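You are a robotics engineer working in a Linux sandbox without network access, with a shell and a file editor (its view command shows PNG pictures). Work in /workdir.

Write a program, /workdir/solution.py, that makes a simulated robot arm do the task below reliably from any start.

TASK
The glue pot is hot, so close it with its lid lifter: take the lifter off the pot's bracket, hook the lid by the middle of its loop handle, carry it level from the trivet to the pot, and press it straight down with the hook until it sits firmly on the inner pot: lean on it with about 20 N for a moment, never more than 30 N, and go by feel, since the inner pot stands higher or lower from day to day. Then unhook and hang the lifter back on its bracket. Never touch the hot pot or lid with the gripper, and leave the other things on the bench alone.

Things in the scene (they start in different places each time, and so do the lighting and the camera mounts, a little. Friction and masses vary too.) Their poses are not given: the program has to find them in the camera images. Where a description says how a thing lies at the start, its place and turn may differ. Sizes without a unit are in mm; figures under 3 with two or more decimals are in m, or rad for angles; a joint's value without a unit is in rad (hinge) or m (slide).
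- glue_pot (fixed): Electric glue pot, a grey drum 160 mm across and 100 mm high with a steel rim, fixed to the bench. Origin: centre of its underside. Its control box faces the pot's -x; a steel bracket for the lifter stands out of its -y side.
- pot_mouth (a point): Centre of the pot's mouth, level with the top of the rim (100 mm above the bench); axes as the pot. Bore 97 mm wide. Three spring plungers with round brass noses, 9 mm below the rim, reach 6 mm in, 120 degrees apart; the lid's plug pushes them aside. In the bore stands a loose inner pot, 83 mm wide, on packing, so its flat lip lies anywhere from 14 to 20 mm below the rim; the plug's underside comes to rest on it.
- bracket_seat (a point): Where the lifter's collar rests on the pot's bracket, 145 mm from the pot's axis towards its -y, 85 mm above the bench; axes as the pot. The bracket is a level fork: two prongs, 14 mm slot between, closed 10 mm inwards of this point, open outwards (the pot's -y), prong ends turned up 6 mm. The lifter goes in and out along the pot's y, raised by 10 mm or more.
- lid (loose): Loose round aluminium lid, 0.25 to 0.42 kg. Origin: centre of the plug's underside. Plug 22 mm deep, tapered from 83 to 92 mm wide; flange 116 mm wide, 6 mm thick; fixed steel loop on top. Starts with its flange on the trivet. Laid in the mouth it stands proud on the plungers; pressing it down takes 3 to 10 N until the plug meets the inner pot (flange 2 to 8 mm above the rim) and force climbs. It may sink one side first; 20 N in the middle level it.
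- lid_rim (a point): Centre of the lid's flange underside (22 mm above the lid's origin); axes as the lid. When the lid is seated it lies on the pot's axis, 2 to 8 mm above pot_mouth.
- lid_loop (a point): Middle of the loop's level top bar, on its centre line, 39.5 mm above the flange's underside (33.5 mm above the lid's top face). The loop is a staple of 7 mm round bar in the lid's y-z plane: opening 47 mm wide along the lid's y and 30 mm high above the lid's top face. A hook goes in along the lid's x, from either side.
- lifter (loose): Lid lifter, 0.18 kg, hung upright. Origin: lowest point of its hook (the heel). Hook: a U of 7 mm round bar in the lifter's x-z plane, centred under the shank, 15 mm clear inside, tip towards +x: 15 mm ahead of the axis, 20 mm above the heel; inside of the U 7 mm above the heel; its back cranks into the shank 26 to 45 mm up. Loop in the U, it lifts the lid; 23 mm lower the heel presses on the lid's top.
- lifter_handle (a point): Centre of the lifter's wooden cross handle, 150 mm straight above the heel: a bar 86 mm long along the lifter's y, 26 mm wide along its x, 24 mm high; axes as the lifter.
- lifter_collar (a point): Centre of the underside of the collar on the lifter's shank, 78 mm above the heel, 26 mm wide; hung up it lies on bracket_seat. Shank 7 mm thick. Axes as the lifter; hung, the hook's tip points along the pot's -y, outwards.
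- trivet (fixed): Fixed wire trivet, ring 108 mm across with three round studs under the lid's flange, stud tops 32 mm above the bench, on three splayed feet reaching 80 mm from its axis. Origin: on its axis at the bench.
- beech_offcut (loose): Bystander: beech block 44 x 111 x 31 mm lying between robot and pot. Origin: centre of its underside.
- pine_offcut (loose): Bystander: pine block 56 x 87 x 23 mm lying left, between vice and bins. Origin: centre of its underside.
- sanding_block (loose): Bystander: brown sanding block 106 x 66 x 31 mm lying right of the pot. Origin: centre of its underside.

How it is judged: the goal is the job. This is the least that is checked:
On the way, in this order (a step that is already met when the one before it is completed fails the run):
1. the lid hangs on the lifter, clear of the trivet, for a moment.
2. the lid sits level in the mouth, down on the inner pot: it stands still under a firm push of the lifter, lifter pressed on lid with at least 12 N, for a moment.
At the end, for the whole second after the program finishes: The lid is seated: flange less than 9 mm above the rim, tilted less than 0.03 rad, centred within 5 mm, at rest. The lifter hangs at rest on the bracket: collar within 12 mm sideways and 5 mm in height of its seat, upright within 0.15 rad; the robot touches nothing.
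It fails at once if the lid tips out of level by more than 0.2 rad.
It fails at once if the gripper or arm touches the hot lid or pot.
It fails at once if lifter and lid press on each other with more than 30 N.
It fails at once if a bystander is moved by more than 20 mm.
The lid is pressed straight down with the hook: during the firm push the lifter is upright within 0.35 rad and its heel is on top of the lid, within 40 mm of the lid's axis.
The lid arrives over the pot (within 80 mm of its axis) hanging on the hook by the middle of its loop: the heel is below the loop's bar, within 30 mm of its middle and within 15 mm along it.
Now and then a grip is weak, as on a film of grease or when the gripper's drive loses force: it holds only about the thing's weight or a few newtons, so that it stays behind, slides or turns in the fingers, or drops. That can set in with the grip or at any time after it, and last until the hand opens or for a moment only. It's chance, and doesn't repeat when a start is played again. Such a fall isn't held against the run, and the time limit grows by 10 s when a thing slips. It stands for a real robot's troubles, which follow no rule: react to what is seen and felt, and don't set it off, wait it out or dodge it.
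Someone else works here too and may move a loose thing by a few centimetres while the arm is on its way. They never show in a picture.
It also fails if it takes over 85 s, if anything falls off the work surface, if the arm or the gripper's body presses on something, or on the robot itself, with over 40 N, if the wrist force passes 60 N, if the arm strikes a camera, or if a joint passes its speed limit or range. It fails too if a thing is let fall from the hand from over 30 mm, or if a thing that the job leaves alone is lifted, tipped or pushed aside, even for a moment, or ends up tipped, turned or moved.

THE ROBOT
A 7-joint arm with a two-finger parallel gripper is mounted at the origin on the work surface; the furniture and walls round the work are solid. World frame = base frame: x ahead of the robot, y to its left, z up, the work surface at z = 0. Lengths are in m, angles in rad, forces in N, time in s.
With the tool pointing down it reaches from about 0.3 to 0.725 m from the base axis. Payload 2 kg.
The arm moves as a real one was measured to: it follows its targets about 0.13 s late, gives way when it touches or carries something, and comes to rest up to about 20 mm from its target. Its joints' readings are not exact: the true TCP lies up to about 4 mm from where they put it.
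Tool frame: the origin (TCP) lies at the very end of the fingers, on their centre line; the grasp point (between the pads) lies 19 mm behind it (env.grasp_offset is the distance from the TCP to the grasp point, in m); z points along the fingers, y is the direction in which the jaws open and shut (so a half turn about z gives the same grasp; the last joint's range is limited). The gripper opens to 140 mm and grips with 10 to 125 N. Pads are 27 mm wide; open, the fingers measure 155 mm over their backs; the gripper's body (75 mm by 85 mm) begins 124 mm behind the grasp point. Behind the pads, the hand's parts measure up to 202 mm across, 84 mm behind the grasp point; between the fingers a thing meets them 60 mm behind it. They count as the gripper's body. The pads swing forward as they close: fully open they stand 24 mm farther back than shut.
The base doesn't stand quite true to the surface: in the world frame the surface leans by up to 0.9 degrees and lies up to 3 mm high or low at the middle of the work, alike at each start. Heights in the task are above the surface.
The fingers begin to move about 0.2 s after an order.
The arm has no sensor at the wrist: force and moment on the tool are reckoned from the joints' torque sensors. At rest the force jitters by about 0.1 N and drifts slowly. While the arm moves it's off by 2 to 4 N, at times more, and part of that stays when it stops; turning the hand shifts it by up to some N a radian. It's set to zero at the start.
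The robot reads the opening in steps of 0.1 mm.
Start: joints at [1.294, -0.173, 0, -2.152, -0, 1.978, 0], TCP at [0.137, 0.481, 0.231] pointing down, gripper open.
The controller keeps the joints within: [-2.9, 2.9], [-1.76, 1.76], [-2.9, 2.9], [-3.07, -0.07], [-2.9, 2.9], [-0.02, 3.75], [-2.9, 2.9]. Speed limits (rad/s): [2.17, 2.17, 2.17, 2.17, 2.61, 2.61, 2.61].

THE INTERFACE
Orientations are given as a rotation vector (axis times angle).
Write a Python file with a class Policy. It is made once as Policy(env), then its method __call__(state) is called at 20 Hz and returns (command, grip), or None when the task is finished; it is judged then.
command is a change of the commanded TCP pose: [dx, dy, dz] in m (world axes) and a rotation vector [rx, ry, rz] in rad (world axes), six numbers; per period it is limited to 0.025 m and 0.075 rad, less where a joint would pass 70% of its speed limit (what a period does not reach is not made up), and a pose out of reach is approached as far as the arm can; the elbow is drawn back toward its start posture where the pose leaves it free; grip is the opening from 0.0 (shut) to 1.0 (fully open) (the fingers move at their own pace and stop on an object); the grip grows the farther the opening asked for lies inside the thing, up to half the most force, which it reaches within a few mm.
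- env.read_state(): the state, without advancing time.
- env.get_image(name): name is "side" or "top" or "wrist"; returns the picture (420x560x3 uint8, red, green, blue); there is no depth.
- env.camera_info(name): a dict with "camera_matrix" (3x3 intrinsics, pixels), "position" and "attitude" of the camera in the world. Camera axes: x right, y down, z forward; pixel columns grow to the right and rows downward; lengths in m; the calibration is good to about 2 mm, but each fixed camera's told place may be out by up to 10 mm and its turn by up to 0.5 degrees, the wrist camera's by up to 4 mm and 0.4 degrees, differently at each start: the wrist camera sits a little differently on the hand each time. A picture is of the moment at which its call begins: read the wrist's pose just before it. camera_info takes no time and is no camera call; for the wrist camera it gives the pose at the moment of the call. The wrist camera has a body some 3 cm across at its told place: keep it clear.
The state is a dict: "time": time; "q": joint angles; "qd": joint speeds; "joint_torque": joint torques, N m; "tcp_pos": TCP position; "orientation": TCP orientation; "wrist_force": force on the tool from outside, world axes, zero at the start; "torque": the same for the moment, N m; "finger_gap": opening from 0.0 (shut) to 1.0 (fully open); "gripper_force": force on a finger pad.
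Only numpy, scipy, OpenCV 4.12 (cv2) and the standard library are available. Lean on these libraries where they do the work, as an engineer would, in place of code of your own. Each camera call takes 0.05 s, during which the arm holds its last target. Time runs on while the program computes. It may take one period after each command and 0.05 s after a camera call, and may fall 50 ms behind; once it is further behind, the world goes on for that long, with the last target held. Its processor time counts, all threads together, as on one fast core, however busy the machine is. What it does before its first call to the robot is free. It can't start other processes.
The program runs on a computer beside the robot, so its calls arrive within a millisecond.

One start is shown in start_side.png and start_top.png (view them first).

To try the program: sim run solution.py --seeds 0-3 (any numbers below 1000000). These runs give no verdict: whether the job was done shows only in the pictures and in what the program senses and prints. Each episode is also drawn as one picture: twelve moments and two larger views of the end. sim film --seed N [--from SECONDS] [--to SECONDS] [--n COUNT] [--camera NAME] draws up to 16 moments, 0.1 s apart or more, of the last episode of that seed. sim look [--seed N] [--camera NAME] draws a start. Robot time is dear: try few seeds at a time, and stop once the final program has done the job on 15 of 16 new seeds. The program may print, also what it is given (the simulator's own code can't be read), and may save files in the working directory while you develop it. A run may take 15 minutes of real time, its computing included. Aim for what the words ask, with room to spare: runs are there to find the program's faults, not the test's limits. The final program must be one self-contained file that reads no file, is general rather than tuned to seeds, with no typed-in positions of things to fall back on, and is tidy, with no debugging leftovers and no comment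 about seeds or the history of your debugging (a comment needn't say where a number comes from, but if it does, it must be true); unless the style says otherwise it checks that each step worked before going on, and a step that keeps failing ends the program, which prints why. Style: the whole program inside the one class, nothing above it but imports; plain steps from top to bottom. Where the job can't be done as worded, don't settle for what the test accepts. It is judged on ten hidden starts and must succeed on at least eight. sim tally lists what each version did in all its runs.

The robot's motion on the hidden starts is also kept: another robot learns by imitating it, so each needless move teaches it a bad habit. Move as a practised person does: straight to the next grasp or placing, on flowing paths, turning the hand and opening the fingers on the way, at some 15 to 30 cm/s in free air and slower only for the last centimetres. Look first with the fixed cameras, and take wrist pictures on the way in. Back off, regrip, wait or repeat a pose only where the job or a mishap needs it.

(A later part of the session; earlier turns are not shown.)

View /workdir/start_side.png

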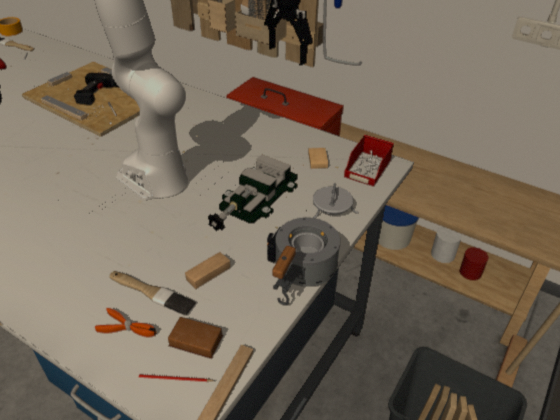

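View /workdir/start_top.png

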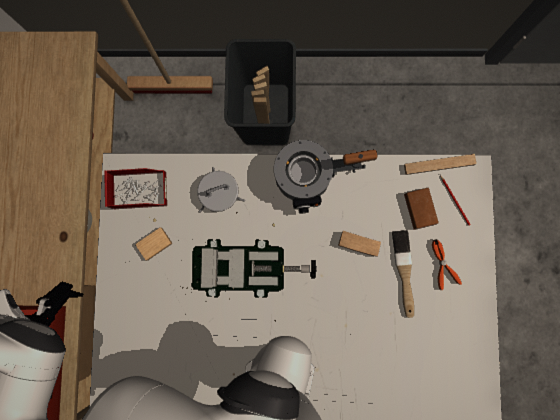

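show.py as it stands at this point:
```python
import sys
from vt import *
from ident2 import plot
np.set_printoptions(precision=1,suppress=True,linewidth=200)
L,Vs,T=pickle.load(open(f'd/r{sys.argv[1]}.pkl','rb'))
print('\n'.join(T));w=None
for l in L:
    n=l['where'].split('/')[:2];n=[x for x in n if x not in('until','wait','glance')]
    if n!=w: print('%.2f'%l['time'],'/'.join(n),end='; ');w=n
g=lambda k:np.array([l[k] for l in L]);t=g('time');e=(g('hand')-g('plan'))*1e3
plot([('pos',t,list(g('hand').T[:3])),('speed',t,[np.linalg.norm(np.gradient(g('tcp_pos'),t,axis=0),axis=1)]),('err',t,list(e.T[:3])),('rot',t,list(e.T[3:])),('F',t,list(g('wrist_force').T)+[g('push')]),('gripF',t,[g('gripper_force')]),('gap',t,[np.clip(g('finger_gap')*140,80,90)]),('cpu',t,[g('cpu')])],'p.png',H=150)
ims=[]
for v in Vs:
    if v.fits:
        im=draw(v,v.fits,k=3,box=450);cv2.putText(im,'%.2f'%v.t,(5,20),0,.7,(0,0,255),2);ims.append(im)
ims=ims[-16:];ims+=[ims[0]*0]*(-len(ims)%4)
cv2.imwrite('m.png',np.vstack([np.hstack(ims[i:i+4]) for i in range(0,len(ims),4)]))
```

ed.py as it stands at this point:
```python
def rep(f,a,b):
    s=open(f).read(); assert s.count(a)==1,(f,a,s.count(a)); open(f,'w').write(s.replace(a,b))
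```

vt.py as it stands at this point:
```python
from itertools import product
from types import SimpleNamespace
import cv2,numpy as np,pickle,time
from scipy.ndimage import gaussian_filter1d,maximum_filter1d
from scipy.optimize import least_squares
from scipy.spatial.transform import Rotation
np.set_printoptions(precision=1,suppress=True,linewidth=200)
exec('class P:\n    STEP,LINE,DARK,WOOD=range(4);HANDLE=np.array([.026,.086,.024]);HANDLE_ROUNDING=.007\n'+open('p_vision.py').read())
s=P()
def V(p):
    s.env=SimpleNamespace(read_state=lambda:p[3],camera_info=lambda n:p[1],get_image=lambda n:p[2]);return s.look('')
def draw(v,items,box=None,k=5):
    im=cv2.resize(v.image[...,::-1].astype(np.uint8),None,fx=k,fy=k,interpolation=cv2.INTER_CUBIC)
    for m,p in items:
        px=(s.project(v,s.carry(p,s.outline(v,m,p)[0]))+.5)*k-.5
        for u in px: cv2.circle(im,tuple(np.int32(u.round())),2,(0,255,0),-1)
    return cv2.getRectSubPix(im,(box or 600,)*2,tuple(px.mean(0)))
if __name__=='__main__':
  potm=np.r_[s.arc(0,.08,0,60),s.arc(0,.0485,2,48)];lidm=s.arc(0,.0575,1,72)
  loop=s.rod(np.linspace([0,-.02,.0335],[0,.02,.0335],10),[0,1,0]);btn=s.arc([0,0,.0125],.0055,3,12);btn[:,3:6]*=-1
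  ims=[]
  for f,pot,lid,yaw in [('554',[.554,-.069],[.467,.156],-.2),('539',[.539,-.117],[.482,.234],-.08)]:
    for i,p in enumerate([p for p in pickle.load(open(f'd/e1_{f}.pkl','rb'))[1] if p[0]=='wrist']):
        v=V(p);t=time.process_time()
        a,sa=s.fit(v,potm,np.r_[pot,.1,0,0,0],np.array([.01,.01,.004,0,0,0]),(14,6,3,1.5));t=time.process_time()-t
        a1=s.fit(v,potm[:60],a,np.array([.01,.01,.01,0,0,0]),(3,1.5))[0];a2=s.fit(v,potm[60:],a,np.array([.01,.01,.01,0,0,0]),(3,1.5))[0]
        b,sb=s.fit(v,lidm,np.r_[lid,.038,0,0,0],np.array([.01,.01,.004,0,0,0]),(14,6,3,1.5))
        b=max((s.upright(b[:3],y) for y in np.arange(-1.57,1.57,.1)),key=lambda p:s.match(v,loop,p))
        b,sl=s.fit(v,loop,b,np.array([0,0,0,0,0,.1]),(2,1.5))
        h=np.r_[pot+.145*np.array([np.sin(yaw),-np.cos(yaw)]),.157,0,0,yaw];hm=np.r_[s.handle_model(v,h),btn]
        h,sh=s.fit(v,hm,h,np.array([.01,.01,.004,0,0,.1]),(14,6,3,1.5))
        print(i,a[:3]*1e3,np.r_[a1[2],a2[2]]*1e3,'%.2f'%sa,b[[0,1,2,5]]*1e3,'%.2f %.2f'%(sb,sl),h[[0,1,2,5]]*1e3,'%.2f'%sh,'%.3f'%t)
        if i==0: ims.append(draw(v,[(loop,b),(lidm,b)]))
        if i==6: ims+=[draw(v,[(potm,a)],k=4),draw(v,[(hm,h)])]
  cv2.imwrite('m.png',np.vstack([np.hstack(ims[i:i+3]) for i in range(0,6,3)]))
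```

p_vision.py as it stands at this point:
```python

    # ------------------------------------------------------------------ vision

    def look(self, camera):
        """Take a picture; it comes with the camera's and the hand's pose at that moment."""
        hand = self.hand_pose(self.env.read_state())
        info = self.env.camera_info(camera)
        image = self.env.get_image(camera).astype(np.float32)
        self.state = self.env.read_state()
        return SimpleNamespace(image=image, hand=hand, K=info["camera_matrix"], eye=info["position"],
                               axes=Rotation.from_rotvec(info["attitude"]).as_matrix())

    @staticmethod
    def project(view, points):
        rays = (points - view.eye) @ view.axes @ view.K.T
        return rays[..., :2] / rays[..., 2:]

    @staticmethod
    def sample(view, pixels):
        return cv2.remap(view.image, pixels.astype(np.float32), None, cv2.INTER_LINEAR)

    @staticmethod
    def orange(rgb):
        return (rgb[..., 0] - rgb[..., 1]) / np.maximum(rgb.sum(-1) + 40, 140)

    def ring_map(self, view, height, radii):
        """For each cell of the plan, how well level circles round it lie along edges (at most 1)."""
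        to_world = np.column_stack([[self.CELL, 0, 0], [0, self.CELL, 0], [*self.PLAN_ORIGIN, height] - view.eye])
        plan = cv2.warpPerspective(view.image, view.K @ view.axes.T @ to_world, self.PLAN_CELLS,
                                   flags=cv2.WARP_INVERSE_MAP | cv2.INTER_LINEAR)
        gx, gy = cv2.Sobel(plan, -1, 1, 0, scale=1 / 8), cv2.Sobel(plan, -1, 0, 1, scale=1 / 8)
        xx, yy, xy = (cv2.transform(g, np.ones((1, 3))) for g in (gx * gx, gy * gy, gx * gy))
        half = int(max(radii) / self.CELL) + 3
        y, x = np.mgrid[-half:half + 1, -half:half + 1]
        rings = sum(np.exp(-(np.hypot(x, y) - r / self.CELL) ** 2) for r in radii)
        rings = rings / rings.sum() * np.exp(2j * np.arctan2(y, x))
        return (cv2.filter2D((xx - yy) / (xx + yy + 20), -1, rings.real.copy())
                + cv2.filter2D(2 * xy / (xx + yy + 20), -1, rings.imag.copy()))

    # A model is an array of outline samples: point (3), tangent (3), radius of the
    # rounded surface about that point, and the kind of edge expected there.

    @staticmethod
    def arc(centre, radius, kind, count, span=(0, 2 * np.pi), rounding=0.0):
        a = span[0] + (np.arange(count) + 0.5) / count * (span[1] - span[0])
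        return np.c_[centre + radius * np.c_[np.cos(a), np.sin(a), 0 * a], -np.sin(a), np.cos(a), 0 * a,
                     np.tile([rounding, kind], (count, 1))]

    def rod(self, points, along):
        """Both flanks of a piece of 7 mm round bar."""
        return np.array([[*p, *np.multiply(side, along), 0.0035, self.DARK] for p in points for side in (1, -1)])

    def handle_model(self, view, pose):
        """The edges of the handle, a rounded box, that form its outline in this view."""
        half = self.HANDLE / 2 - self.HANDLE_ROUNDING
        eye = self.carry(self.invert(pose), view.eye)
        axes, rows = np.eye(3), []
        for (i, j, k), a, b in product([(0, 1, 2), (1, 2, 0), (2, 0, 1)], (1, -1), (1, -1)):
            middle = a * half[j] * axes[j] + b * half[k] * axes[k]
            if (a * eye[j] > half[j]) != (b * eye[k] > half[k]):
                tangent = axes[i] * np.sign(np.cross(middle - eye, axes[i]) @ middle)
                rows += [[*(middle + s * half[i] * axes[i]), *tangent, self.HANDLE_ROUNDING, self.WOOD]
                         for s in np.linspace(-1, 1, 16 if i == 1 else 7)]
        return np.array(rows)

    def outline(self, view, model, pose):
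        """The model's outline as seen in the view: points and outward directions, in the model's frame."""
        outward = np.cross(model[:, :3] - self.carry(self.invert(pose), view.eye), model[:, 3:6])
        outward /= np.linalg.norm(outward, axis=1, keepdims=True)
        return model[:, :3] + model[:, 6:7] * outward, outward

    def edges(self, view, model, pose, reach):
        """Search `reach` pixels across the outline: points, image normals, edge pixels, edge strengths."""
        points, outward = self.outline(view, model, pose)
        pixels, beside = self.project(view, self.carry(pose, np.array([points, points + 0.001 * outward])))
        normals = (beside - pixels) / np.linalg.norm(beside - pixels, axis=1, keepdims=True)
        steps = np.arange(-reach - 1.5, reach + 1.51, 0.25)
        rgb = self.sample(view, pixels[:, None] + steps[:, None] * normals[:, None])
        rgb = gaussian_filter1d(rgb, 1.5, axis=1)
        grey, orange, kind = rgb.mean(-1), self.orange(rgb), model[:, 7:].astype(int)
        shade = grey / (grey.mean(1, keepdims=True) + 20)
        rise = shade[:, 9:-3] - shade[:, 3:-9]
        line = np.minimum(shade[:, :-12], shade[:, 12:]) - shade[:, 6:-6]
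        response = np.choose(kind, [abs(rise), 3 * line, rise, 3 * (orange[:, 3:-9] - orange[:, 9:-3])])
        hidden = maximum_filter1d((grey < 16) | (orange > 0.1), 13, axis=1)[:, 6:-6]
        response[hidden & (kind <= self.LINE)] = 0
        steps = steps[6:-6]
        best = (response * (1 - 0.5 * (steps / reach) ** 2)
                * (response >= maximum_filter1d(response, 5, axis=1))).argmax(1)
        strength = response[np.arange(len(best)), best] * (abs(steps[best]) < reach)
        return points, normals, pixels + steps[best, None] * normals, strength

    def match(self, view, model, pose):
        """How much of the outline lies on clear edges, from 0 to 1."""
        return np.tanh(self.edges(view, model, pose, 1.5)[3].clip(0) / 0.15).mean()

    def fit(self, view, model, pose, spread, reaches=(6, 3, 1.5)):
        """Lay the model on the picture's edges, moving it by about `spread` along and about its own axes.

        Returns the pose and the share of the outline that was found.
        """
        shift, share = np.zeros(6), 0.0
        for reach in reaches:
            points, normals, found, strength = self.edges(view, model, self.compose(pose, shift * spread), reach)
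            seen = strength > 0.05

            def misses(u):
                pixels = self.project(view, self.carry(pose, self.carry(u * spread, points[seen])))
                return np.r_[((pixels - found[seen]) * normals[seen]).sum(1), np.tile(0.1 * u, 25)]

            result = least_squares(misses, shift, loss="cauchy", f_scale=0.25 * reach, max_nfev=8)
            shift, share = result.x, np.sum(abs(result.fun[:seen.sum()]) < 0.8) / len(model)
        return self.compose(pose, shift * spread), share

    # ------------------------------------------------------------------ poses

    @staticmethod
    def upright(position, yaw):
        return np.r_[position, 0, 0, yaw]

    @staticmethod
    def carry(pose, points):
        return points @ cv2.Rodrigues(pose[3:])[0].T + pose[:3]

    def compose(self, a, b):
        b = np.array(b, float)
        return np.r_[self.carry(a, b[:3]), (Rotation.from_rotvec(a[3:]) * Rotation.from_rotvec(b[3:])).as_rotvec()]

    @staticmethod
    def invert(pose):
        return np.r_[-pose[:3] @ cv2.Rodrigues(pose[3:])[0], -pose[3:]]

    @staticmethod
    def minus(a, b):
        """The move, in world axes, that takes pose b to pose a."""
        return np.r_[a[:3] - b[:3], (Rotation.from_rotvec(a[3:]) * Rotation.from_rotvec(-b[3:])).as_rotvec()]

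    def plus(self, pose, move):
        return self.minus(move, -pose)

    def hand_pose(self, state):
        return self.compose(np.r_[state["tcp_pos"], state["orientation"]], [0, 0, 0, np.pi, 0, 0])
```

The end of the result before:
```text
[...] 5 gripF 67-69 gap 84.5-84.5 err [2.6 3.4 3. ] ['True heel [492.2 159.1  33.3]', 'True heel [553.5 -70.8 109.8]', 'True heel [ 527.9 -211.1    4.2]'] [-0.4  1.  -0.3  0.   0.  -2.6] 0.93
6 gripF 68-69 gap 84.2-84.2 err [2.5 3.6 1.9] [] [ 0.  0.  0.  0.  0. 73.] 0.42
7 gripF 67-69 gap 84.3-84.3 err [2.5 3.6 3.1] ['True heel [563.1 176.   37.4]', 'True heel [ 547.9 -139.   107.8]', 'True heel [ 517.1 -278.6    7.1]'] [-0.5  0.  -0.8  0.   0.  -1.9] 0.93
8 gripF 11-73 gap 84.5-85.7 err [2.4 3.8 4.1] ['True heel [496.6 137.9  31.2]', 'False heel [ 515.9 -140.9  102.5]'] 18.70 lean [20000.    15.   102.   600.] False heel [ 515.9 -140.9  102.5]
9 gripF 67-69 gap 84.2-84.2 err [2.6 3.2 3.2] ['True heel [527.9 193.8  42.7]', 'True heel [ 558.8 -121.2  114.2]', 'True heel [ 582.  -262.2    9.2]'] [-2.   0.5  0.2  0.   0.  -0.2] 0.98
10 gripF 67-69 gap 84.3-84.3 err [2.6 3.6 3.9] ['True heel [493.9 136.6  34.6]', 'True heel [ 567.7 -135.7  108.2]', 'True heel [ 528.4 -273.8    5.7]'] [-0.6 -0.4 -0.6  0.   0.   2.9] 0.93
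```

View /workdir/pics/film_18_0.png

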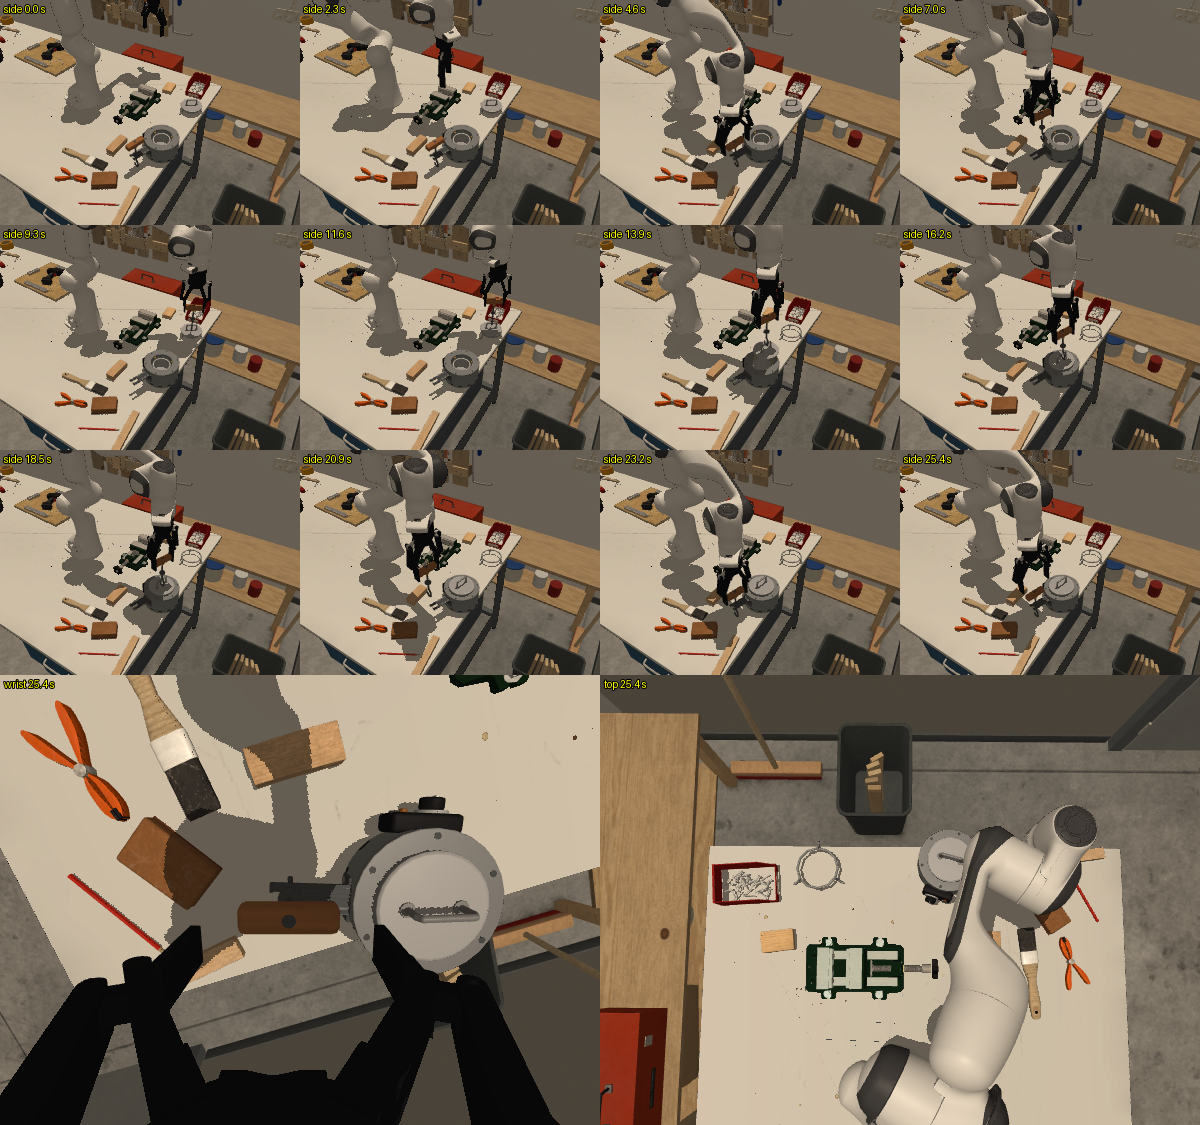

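```bash
cd /workdir; python3 show.py 6; cp m.png m6.png; echo; python3 show.py 8; python3 -c "
import pickle
L=pickle.load(open('d/r8.pkl','rb'))[0]
for a,l in zip(L,L[1:]):
  if abs(a['gripper_force']-l['gripper_force'])>1.5: print(round(l['time'],2),l['gripper_force'],l['finger_gap']*140)"
```

View /workdir/m6.png

View /workdir/m.png

View /workdir/p.png

```text
3.05 see_pot n=108 [ 533.  -115.7  103.5    0.     0.  -101.6] d=[-6.   1.3  3.5  0.   0.   0. ] 0.91
3.05 see_pot n=36 [ 533.  -115.7  103.5    0.     0.   -85.9] d=[ 0.   0.   0.   0.   0.  15.7] 0.67
3.90 see_hung_lifter n=60 [ 521.  -259.4  159.     0.     0.  -109.9] d=[ 0.4  0.8 -1.5  0.   0.  -8.3] 0.93
3.90 see_pot n=108 [ 533.  -114.9  103.6    0.     0.   -85.9] d=[-0.1  0.8  0.1  0.   0.   0. ] 0.90
3.90 see_pot n=36 [ 533.  -114.9  103.6    0.     0.   -83.5] d=[0.  0.  0.  0.  0.  2.4] 0.58
8.45 see_held_lifter n=94 [496.6 153.7 278.6   3.4   4.9 958.6] d=[-0.3  1.3 -0.   0.5  7.8  6.3] 0.77
8.45 see_lid n=72 [ 486.3  234.5   40.5    0.     0.  1200. ] d=[4.3 0.5 2.5 0.  0.  0. ] 0.35
8.45 see_lid n=24 [486.3 234.5  40.5   0.    0.  873. ] d=[ 0.  0.  0.  0.  0. 73.] 0.42
0.05 reach_for_lifter; 4.45 grip_lifter; 5.10 take_lifter_off; 5.85 hook_lid; 8.50 ; 
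3.05 see_pot n=108 [ 512.1 -139.7  100.3    0.     0.  -301.6] d=[-2.9  1.3  0.3  0.   0.   0. ] 0.89
3.05 see_pot n=36 [ 512.1 -139.7  100.3    0.     0.  -287.8] d=[ 0.   0.   0.   0.   0.  13.8] 0.64
3.90 see_hung_lifter n=60 [ 472.9 -277.   151.2    0.     0.  -241.9] d=[ 1.9  1.7 -6.1  0.   0.  59.7] 0.78
3.90 see_pot n=108 [ 511.8 -137.9  102.     0.     0.  -287.8] d=[-0.3  1.8  1.8  0.   0.  -0. ] 0.84
3.90 see_pot n=36 [ 511.8 -137.9  102.     0.     0.  -286.7] d=[0.  0.  0.  0.  0.  1.1] 0.58
8.05 see_held_lifter n=94 [489.3  28.9 277.3 -15.   13.2 525.1] d=[  0.4   2.1  -0.  -15.9   9.6   0.3] 0.70
8.05 see_lid n=72 [478.  119.1  36.5   0.    0.  750. ] d=[-1.   8.1 -1.5  0.   0.   0. ] 0.61
8.05 see_lid n=24 [478.  119.1  36.5   0.    0.  749.6] d=[  0.    0.    0.    0.    0.  -50.4] 0.46
9.05 see_held_lifter n=94 [497.7 136.9 211.3  -3.7   3.6 748.7] d=[-0.1 -0.   0.  -1.1  0.7 -2.8] 0.73
9.05 see_lid n=72 [478.9 118.6  33.4   0.    0.  749.6] d=[ 0.9 -0.5 -3.2  0.   0.  -0. ] 0.82
9.05 see_lid n=24 [478.9 118.6  33.4   0.    0.  818.2] d=[ 0.   0.   0.   0.   0.  68.6] 0.62
9.95 lean [3000.    22.    21.4] True heel [496.6 137.9  31.2]
11.85 see_lid n=72 [479.9 119.4  62.1   0.    0.  818. ] d=[-0.3  0.1  1.6  0.   0.   0. ] 0.74
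11.85 see_lid n=24 [479.9 119.4  62.1   0.    0.  780.2] d=[  0.    0.    0.    0.    0.  -37.8] 0.54
13.95 see_rim n=60 [ 511.  -139.1  102.     0.     0.  -286.7] d=[-0.8 -1.2  0.   0.   0.   0. ] 0.72
13.95 see_lid n=72 [ 508.  -129.1  159.8    0.     0.  -247.7] d=[-3.2  0.2 11.9  0.   0.   0. ] 0.32
13.95 see_lid n=24 [ 508.  -129.1  159.8    0.     0.  -163.1] d=[ 0.   0.   0.   0.   0.  84.6] 0.38
18.70 lean [20000.    15.   102.   600.] False heel [ 515.9 -140.9  102.5]
0.05 reach_for_lifter; 4.45 grip_lifter; 5.10 take_lifter_off; 5.85 hook_lid; 9.20 hook_lid/lean; 9.95 hook_lid; 10.70 carry_lid; 14.85 press_lid; 15.40 press_lid/lean; 18.70 ; 4.8 66.91814661026001 84.60000000000001
16.8 47.407039403915405 85.023
16.85 14.48345348238945 85.72800000000001
16.9 11.778128296136856 85.72800000000001
17.35 71.10061883926392 84.459
```

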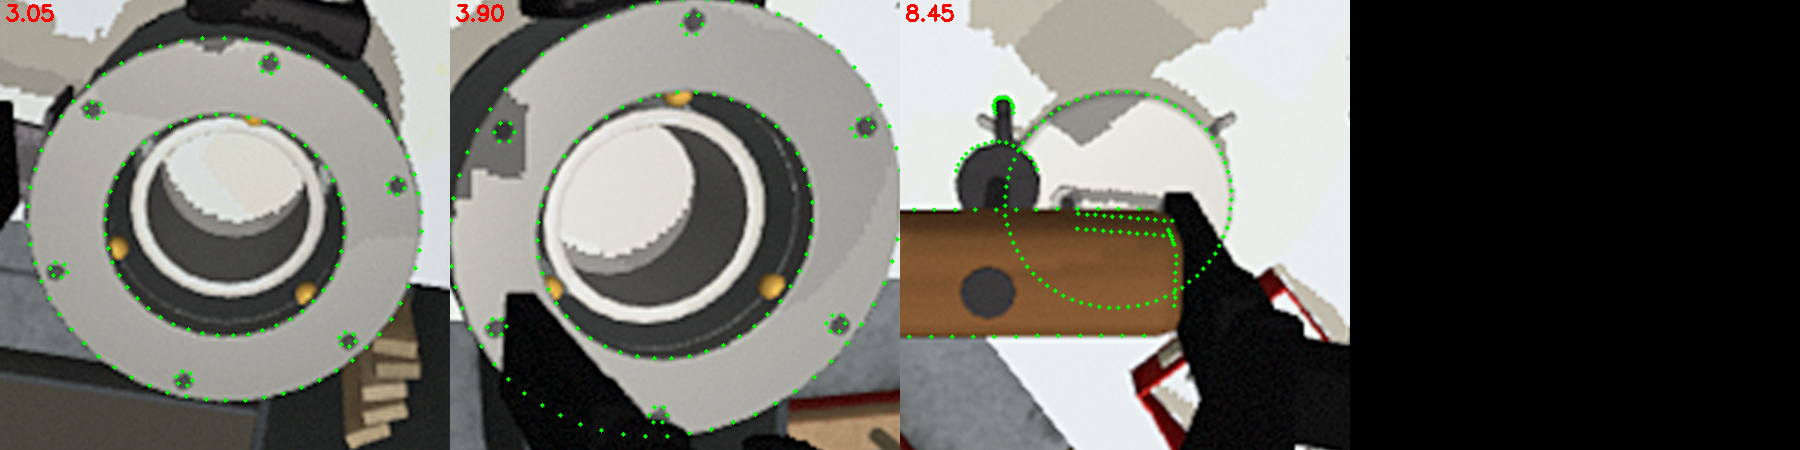

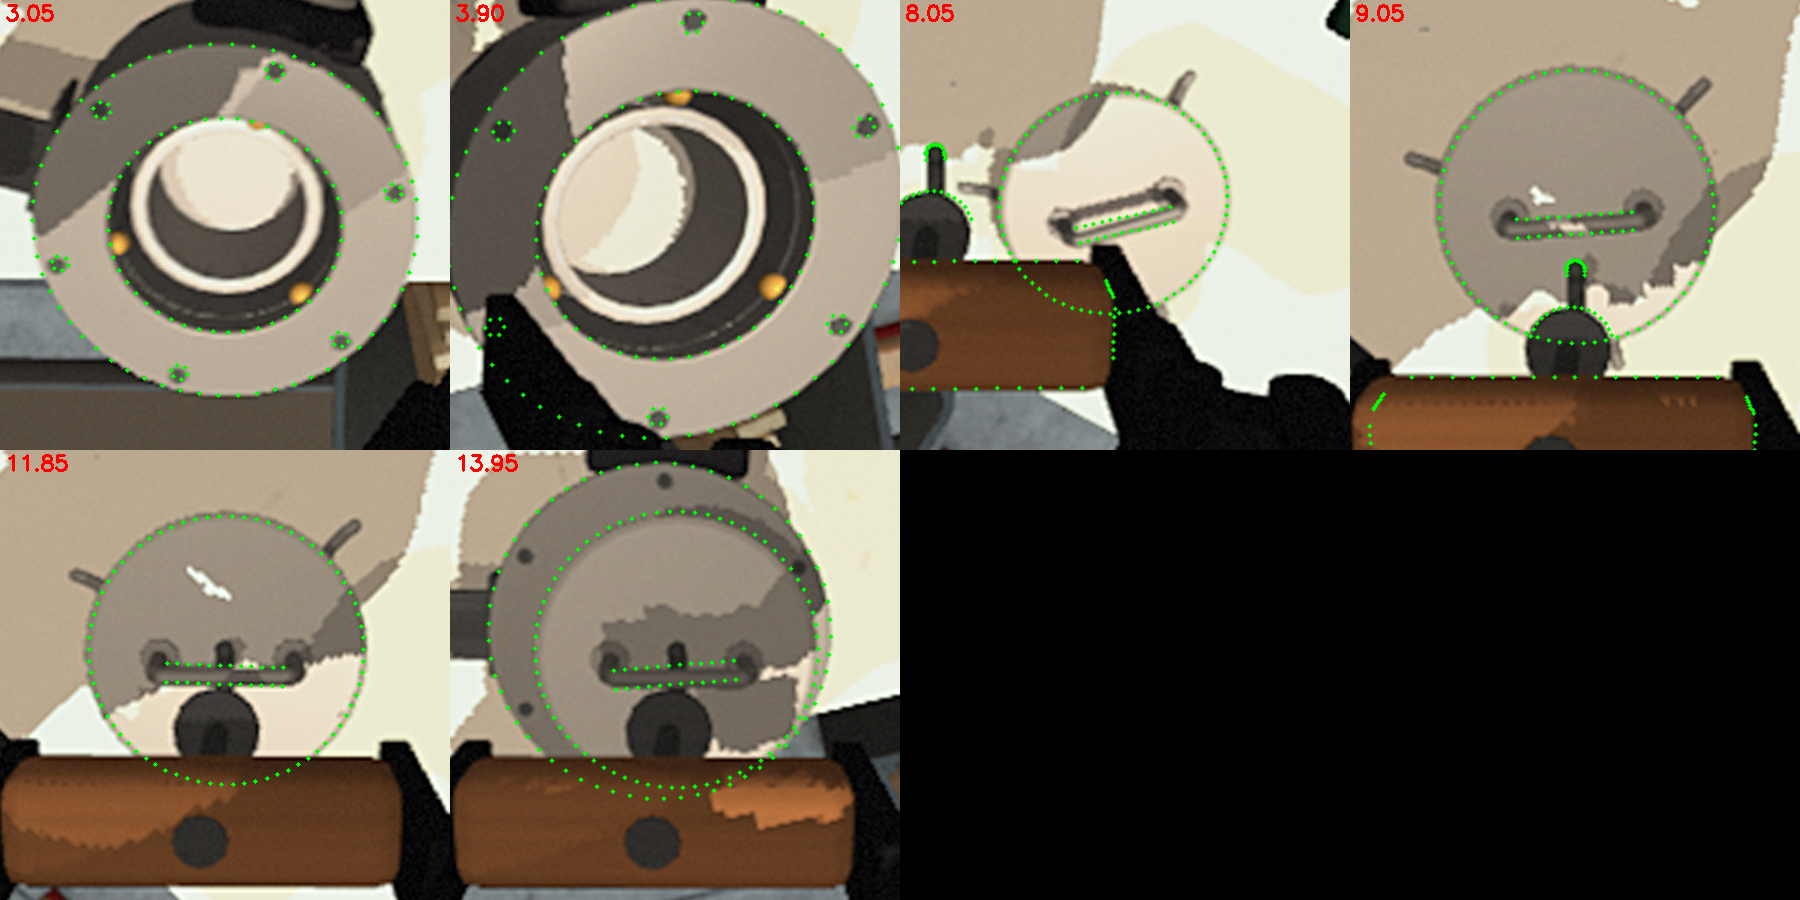

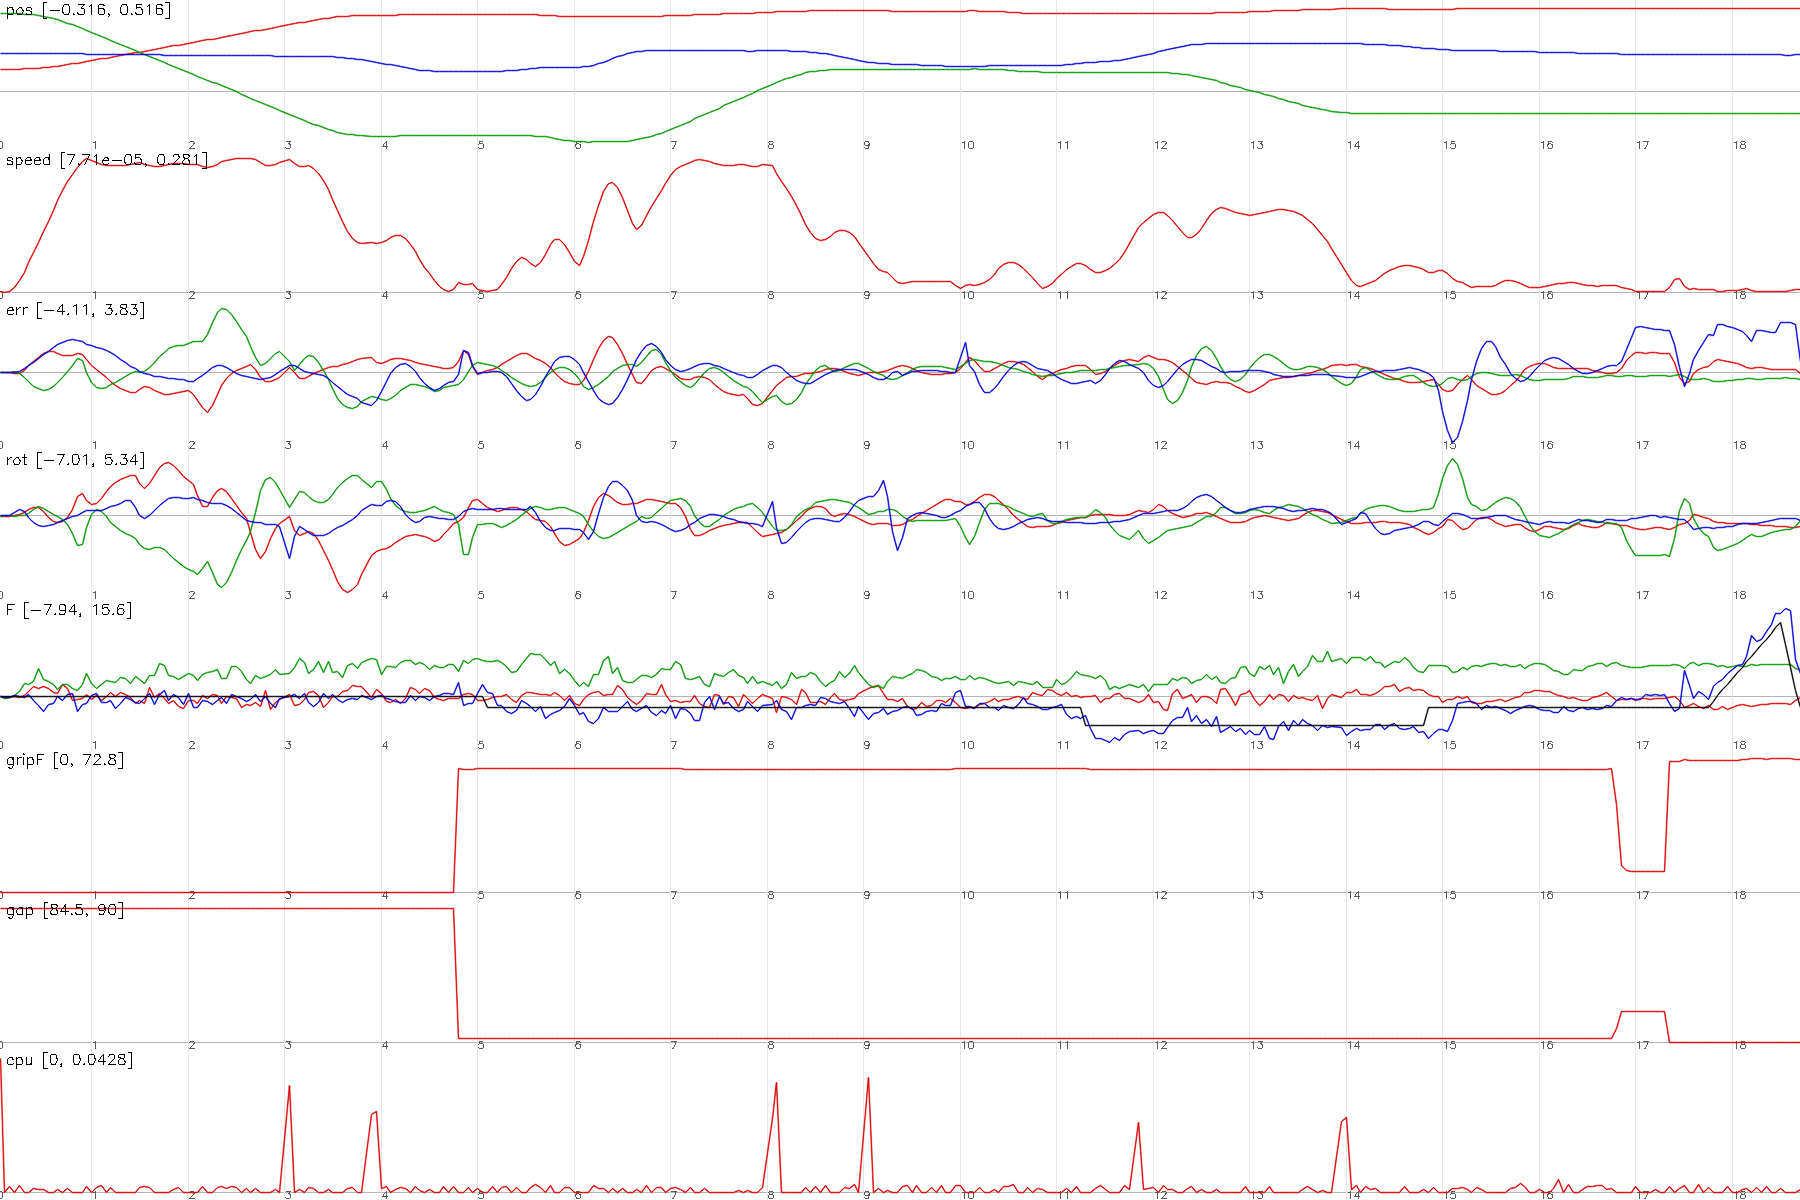

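```bash
cd /workdir; cat > vt2.py <<'E'
from vt import *
def rod(pts,t,r,k):
    m=s.rod(pts,t);m[:,6]=r;m[:,7]=k;return m
bar=np.linspace([0,-.024,.0335],[0,.024,.0335],10)
legs=[[0,y,z] for y in(-.027,.027) for z in(.008,.017,.026)]
wash=lambda k,r:np.vstack([s.arc([0,y,.001],r,k,10) for y in(-.027,.027)])
ends=lambda k,r:np.vstack([s.arc([0,y,.031],0,k,4,sp,r) for y,sp in((.027,(.3,2.84)),(-.027,(3.44,5.98)))])
Ms={'old':rod(bar,[0,1,0],.0035,2),'line':rod(bar,[0,1,0],.0027,1),
'full':np.r_[rod(bar,[0,1,0],.0035,2),rod(legs,[0,0,1],.0035,2),wash(2,.007),ends(2,.0035)],
'fullL':np.r_[rod(bar,[0,1,0],.0027,1),rod(legs,[0,0,1],.0035,2),wash(1,.0065),ends(2,.0035)]}
print(list(Ms));ims=[]
for sd in range(11):
    L,Vs,T=pickle.load(open(f'd/r{sd}.pkl','rb'));out=[]
    vs=[(v,p) for v in Vs for m,p in v.fits if len(m)==72][:2]
    top=Vs[0];top.image=top.image.astype('f4')
    pt=s.fit(top,s.arc(0,.058,0,72),np.r_[vs[0][1][:2],.038,0,0,0],np.array([.01,.01,0,0,0,0]),(6,3,1.5))[0]
    for v,p in [(top,pt)]+vs:
        v.image=v.image.astype('f4');o=[]
        for n,m in Ms.items():
            b=max((s.upright(p[:3],y) for y in np.arange(-1.57,1.57,.08)),key=lambda p:s.match(v,m,p))
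            b,sl=s.fit(v,m,b,np.array([.0005,.0005,0,0,0,.1]),(2,1.5));o.append('%5.2f(%.1f)'%(b[5],sl))
            if n=='full' and v is not top: ims.append(draw(v,[(m,b)],k=5,box=340))
        out.append(' '.join(o))
    print(sd,' | '.join(out))
cv2.imwrite('m.png',np.vstack([np.hstack(ims[i:i+5]) for i in range(0,20,5)]))
E
OMP_NUM_THREADS=1 python3 vt2.py
```

View /workdir/m.png

```text
['old', 'line', 'full', 'fullL']
0 -0.96(0.9) -0.94(0.3) -0.95(0.7) -0.97(0.4) | -1.11(0.6) -0.94(0.6) -0.93(0.5) -0.94(0.6) | -0.95(0.6) -0.94(0.9) -0.95(0.5) -0.95(0.7)
1 -0.06(0.8)  0.21(0.3) -0.05(0.6) -0.21(0.4) | -0.03(0.8)  0.00(0.9) -0.02(0.6) -0.01(0.5) | -0.03(0.9) -0.02(0.6) -0.03(0.6) -0.02(0.5)
2  0.40(0.8)  0.44(0.4)  0.44(0.7)  0.42(0.4) |  0.45(0.9)  0.47(0.7)  0.46(0.7)  0.46(0.5) |  0.46(0.9)  0.44(0.7)  0.45(0.7)  0.47(0.5)
3  0.77(0.5)  0.67(0.5)  0.73(0.6)  0.66(0.5) |  0.66(0.9)  0.66(0.9)  0.70(0.7)  0.68(0.6) |  0.66(0.8)  0.66(0.6)  0.64(0.6)  0.65(0.5)
4 -0.05(0.5) -0.23(0.5) -0.15(0.6) -0.26(0.4) | -0.22(0.7) -0.20(0.8) -0.26(0.5) -0.21(0.6) | -0.19(0.7) -0.24(0.7) -0.20(0.5) -0.22(0.6)
5  0.00(0.9) -0.04(0.6) -0.02(0.6) -0.05(0.5) | -0.08(0.8) -0.03(0.9) -0.05(0.7) -0.04(0.7) | -0.04(0.8) -0.04(0.8) -0.06(0.6) -0.04(0.6)
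6  0.83(0.7)  0.96(0.4)  0.85(0.7)  0.56(0.3) |  0.79(0.5)  0.29(0.1)  0.84(0.4)  0.86(0.2)
7  0.71(0.5)  0.86(0.3)  0.75(0.6)  1.00(0.3) |  0.73(0.8)  0.54(0.2)  0.75(0.8)  0.74(0.4) |  0.74(0.9)  0.73(0.8)  0.72(0.6)  0.72(0.6)
8  0.85(0.5)  1.20(0.2)  0.82(0.5)  1.04(0.3) |  0.80(0.9)  0.81(0.7)  0.80(0.7)  0.82(0.5) |  0.82(0.8)  0.82(0.8)  0.81(0.6)  0.82(0.5)
9 -0.19(0.9) -0.17(0.5) -0.22(0.6) -0.20(0.4) | -0.20(0.8) -0.20(0.8) -0.19(0.7) -0.20(0.5) | -0.20(0.8) -0.24(0.6) -0.20(0.6) -0.18(0.6)
10  0.05(0.9)  0.13(0.4)  0.11(0.7)  0.15(0.4) |  0.04(0.8)  0.06(0.8)  0.06(0.7)  0.06(0.6) |  0.05(0.8)  0.05(0.7)  0.03(0.6)  0.04(0.5)
```

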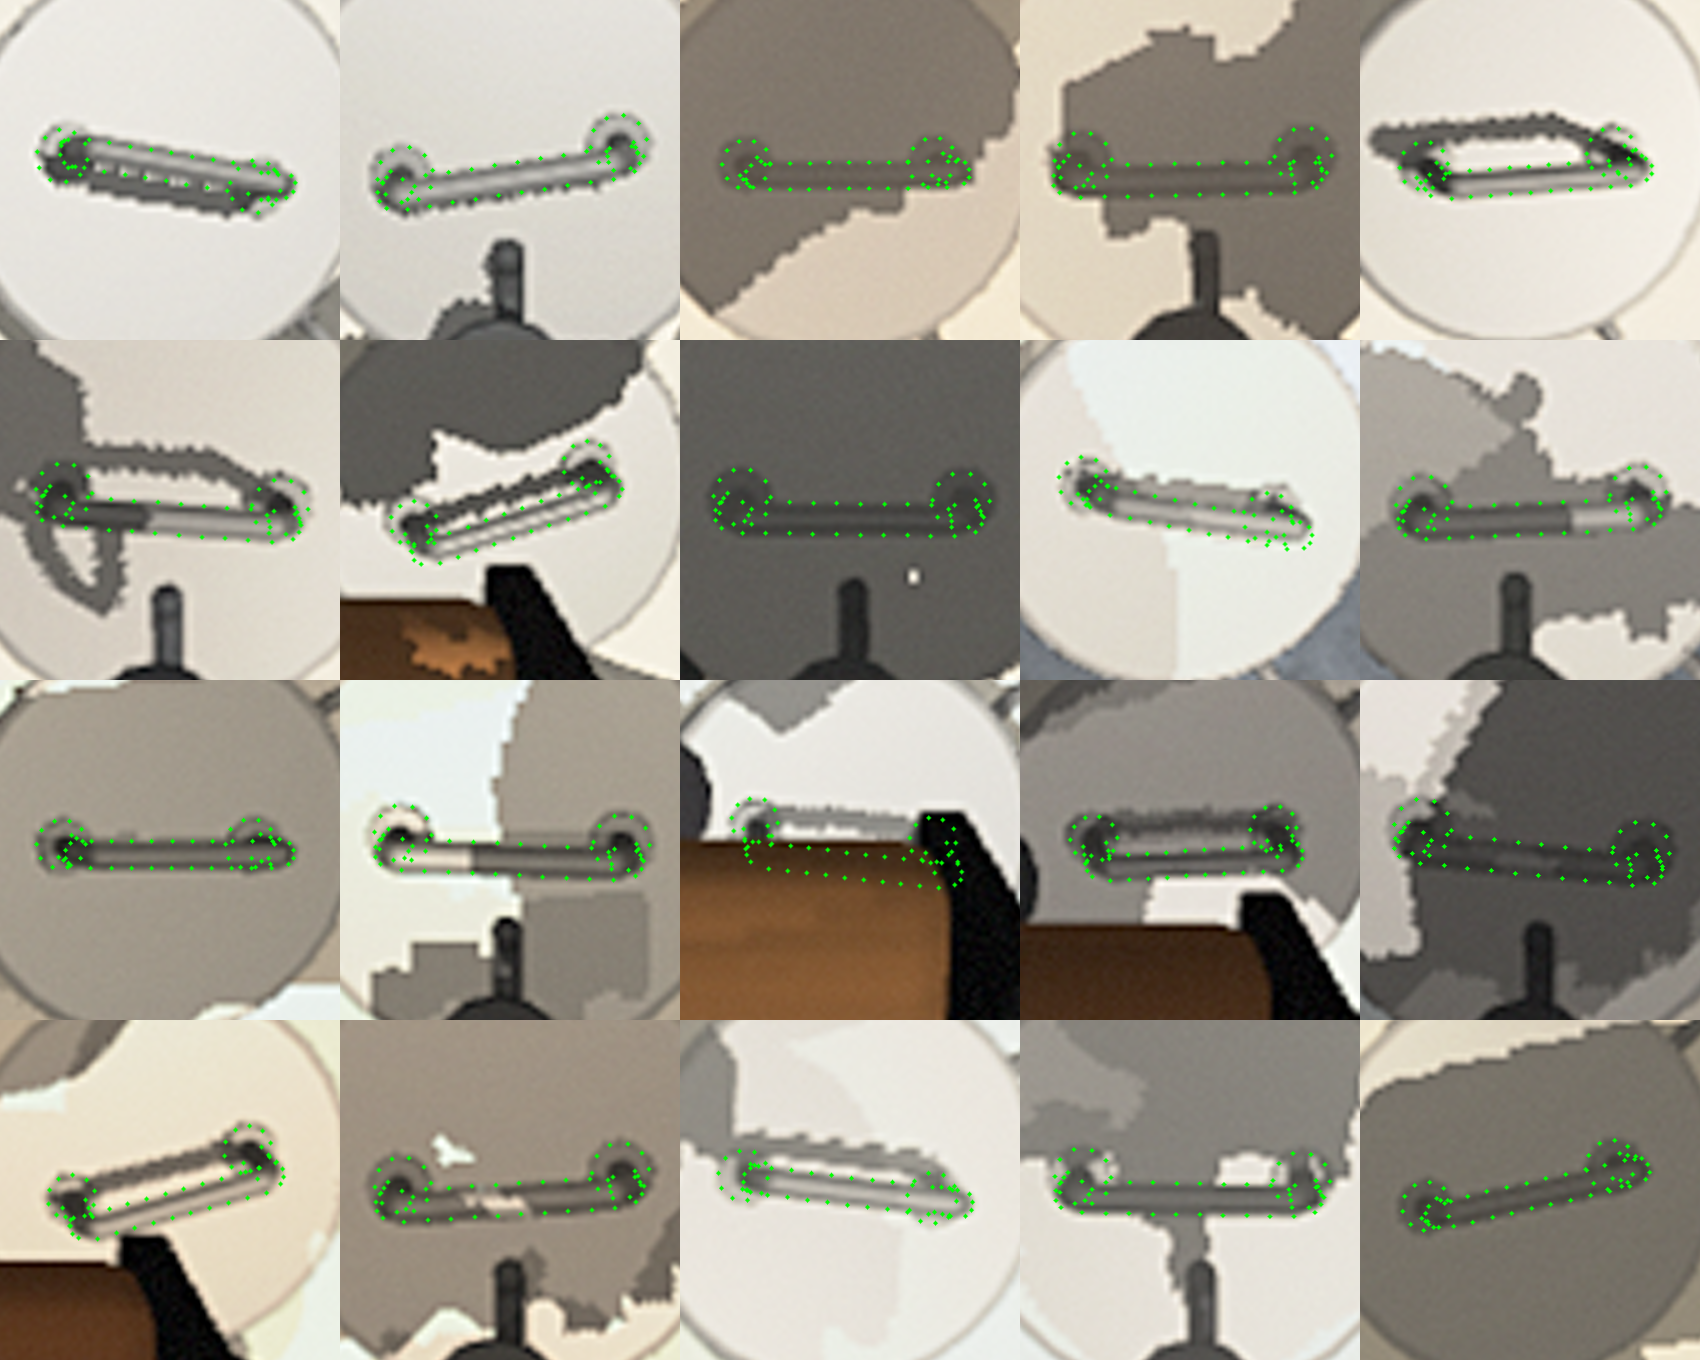

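```bash
cd /workdir; cat > vt3.py <<'E'
from vt import *
import sys
H=np.array([0,0,-.15])
bend = [[-0.011 * np.sin(a), 0, 0.0145 - 0.011 * np.cos(a)] for a in np.linspace(0.6, 1.6, 5)]
hook=np.r_[s.rod(H+bend,[1,0,0]),s.arc(H+[-.011,0,.0175],0,2,8,(2.1,4.2),.0035),s.arc(H+[0,0,.079],.013,2,16,(1.8,4.5))]
btn=s.arc([0,0,.0125],.0055,3,16);btn[:,3:6]*=-1
for sd in [0,1,2,3,4,5,7,8,9,10]:
    L,Vs,T=pickle.load(open(f'd/r{sd}.pkl','rb'));o=[]
    for v in Vs: v.image=v.image.astype('f4')
    v=Vs[2];h=v.fits[0][1];pz=v.fits[1][1][2]
    h,sh=s.fit(v,np.r_[s.handle_model(v,h),btn],h,np.array([.01,.01,.01,0,0,.1]),(4,2))
    hand=[l['hand'] for l in L if 'grip_l' in l['where']][-1];held=s.compose(s.invert(hand),h);held[3:]=0
    for v in Vs[3:8]:
        p=s.compose(v.hand,held)
        p,sh=s.fit(v,np.r_[s.handle_model(v,p),btn,hook],p,np.array([.004,.004,.004,.03,.03,.03]),(6,3,2))
        p=s.compose(s.invert(v.hand),p);o.append(np.r_[p,s.carry(p,H)[:2],sh/10]*1e3)
    o=np.array(o);print(sd,'%.1f'%((h[2]-pz)*1e3),held[:3]*1e3,o.mean(0),np.ptp(o,axis=0))
E
export OMP_NUM_THREADS=1; python3 vt3.py; python3 - <<'E'
from ed import rep
rep('p_vision.py','''        response = np.choose(kind, [abs(rise), 3 * line, rise, 3 * (orange[:, 3:-9] - orange[:, 9:-3])])
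''','''        wood = (rgb[..., 0] - 1.08 * rgb[..., 1]) / 100
        response = np.choose(kind, [abs(rise), 3 * line, rise, wood[:, 3:-9] - wood[:, 9:-3]])
''')
E
python3 vt3.py
```

```text
0 57.0 [ 0.2 -0.3 28.2] [-0.7  1.6 30.9 -7.6 -3.1 -1.4 -0.3  0.5 84.4] [ 0.3  0.1  0.2  2.   6.9 10.2  0.9  0.4  9.1]
1 57.1 [ 0.3 -0.7 28.2] [-0.3 -2.2 29.9  2.9 -2.7 -2.7  0.1 -1.8 89.8] [0.3 0.1 0.3 0.5 7.6 4.3 1.3 0.1 5.5]
2 54.8 [ 0.2 -0.7 28.1] [-0.9  1.4 31.9  0.7 -4.5 -8.8 -0.2  1.5 88. ] [ 0.2  0.1  0.2  0.7  6.1 13.3  1.   0.1  4.5]
3 56.6 [ 0.2  0.1 27.8] [-0.5  0.6 30.3 -2.8 -5.9 -1.7  0.4  0.2 86.2] [ 0.2  0.1  0.3  1.7  2.2 14.7  0.4  0.3  5.5]
4 55.9 [ 0.4 -0.4 28.2] [-0.7  0.6 31.1 -2.7 -4.  -4.3 -0.1  0.2 89.8] [0.1 0.1 0.4 0.6 5.4 3.9 0.7 0.1 7.3]
5 55.2 [ 0.4 -0.4 28.1] [-0.5  1.6 31.9 -1.5 -1.  -8.7 -0.3  1.4 93.3] [ 0.1  0.   0.4  1.7  5.3 10.5  0.9  0.2  9.1]
7 54.8 [ 0.4 -0.6 28.2] [-0.6 -0.4 31.2  0.6 -7.7 -2.7  0.6 -0.3 87.5] [0.1 0.  0.2 1.  4.8 6.6 0.7 0.2 5.5]
8 51.2 [-0.5 -0.9 30.1] [-2.4 -0.5 36.9  5.7 -5.5 -1.4 -1.6  0.3 83.9] [ 0.2  0.   0.2  2.4  3.3 21.   0.7  0.4  1.8]
9 57.0 [-0.1 -0.8 28.2] [-0.1  2.3 29.8 -0.3  6.2 -0.6 -1.   2.2 93.8] [0.3 0.1 0.5 4.2 1.9 4.3 0.5 0.7 2.7]
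10 56.9 [ 0.3 -0.5 28.3] [-0.1 -2.  30.9  2.1 -2.8 -0.3  0.3 -1.6 88.9] [ 0.2  0.   0.1  2.6  3.5 10.4  0.6  0.4  6.4]
0 58.5 [-0.1 -0.2 29.7] [-0.1  1.5 29.8 -7.2  0.5 -0.4 -0.1  0.5 91.1] [ 0.3  0.   0.1  2.1  6.4  9.2  0.7  0.3 10. ]
1 57.5 [ 0.1 -0.7 28.6] [ 0.1 -2.3 29.2  3.8  0.7  3.3 -0.  -1.7 92.9] [0.3 0.1 0.3 0.3 4.9 4.1 0.6 0.1 9.1]
2 56.0 [-0.2 -0.6 29.3] [-0.4  1.3 31.   1.1 -1.4 -8.2 -0.2  1.5 94.9] [0.1 0.1 0.2 2.3 5.7 5.9 0.9 0.3 5.5]
3 58.3 [-0.1  0.2 29.5] [-0.2  0.6 29.8 -2.7 -4.5 -4.3  0.5  0.1 94.4] [0.2 0.1 0.2 1.  4.  8.7 0.5 0.2 9.1]
4 57.0 [ 0.1 -0.4 29.3] [-0.4  0.6 30.3 -1.9 -1.6  0.1 -0.1  0.3 94.7] [0.1 0.1 0.2 0.4 4.5 0.6 0.7 0.1 7.3]
5 56.5 [-0.  -0.5 29.4] [-0.1  1.5 31.2 -0.7  1.5 -4.8 -0.4  1.4 96.5] [0.1 0.1 0.3 0.9 3.7 4.3 0.6 0.1 3.6]
7 56.5 [ 0.  -0.6 29.9] [-0.3 -0.4 30.9  1.1 -5.3 -0.5  0.5 -0.2 93.1] [0.1 0.1 0.2 0.8 4.6 1.3 0.7 0.2 4.5]
8 54.5 [-1.4 -1.1 33.4] [-1.9 -0.6 36.1  6.  -2.6 -0.1 -1.6  0.3 93.6] [0.1 0.1 0.2 1.7 0.8 6.3 0.2 0.3 7.3]
9 57.3 [-0.2 -0.9 28.4] [ 0.   2.2 29.4  0.5  7.   0.8 -1.   2.2 94.9] [0.1 0.1 0.3 4.9 3.2 1.4 0.5 0.7 5.5]
10 58.0 [ 0.1 -0.6 29.5] [ 0.4 -2.1 29.8  3.   0.2  4.5  0.3 -1.6 94. ] [0.1 0.  0.2 2.5 3.9 2.6 0.6 0.4 5.5]
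```

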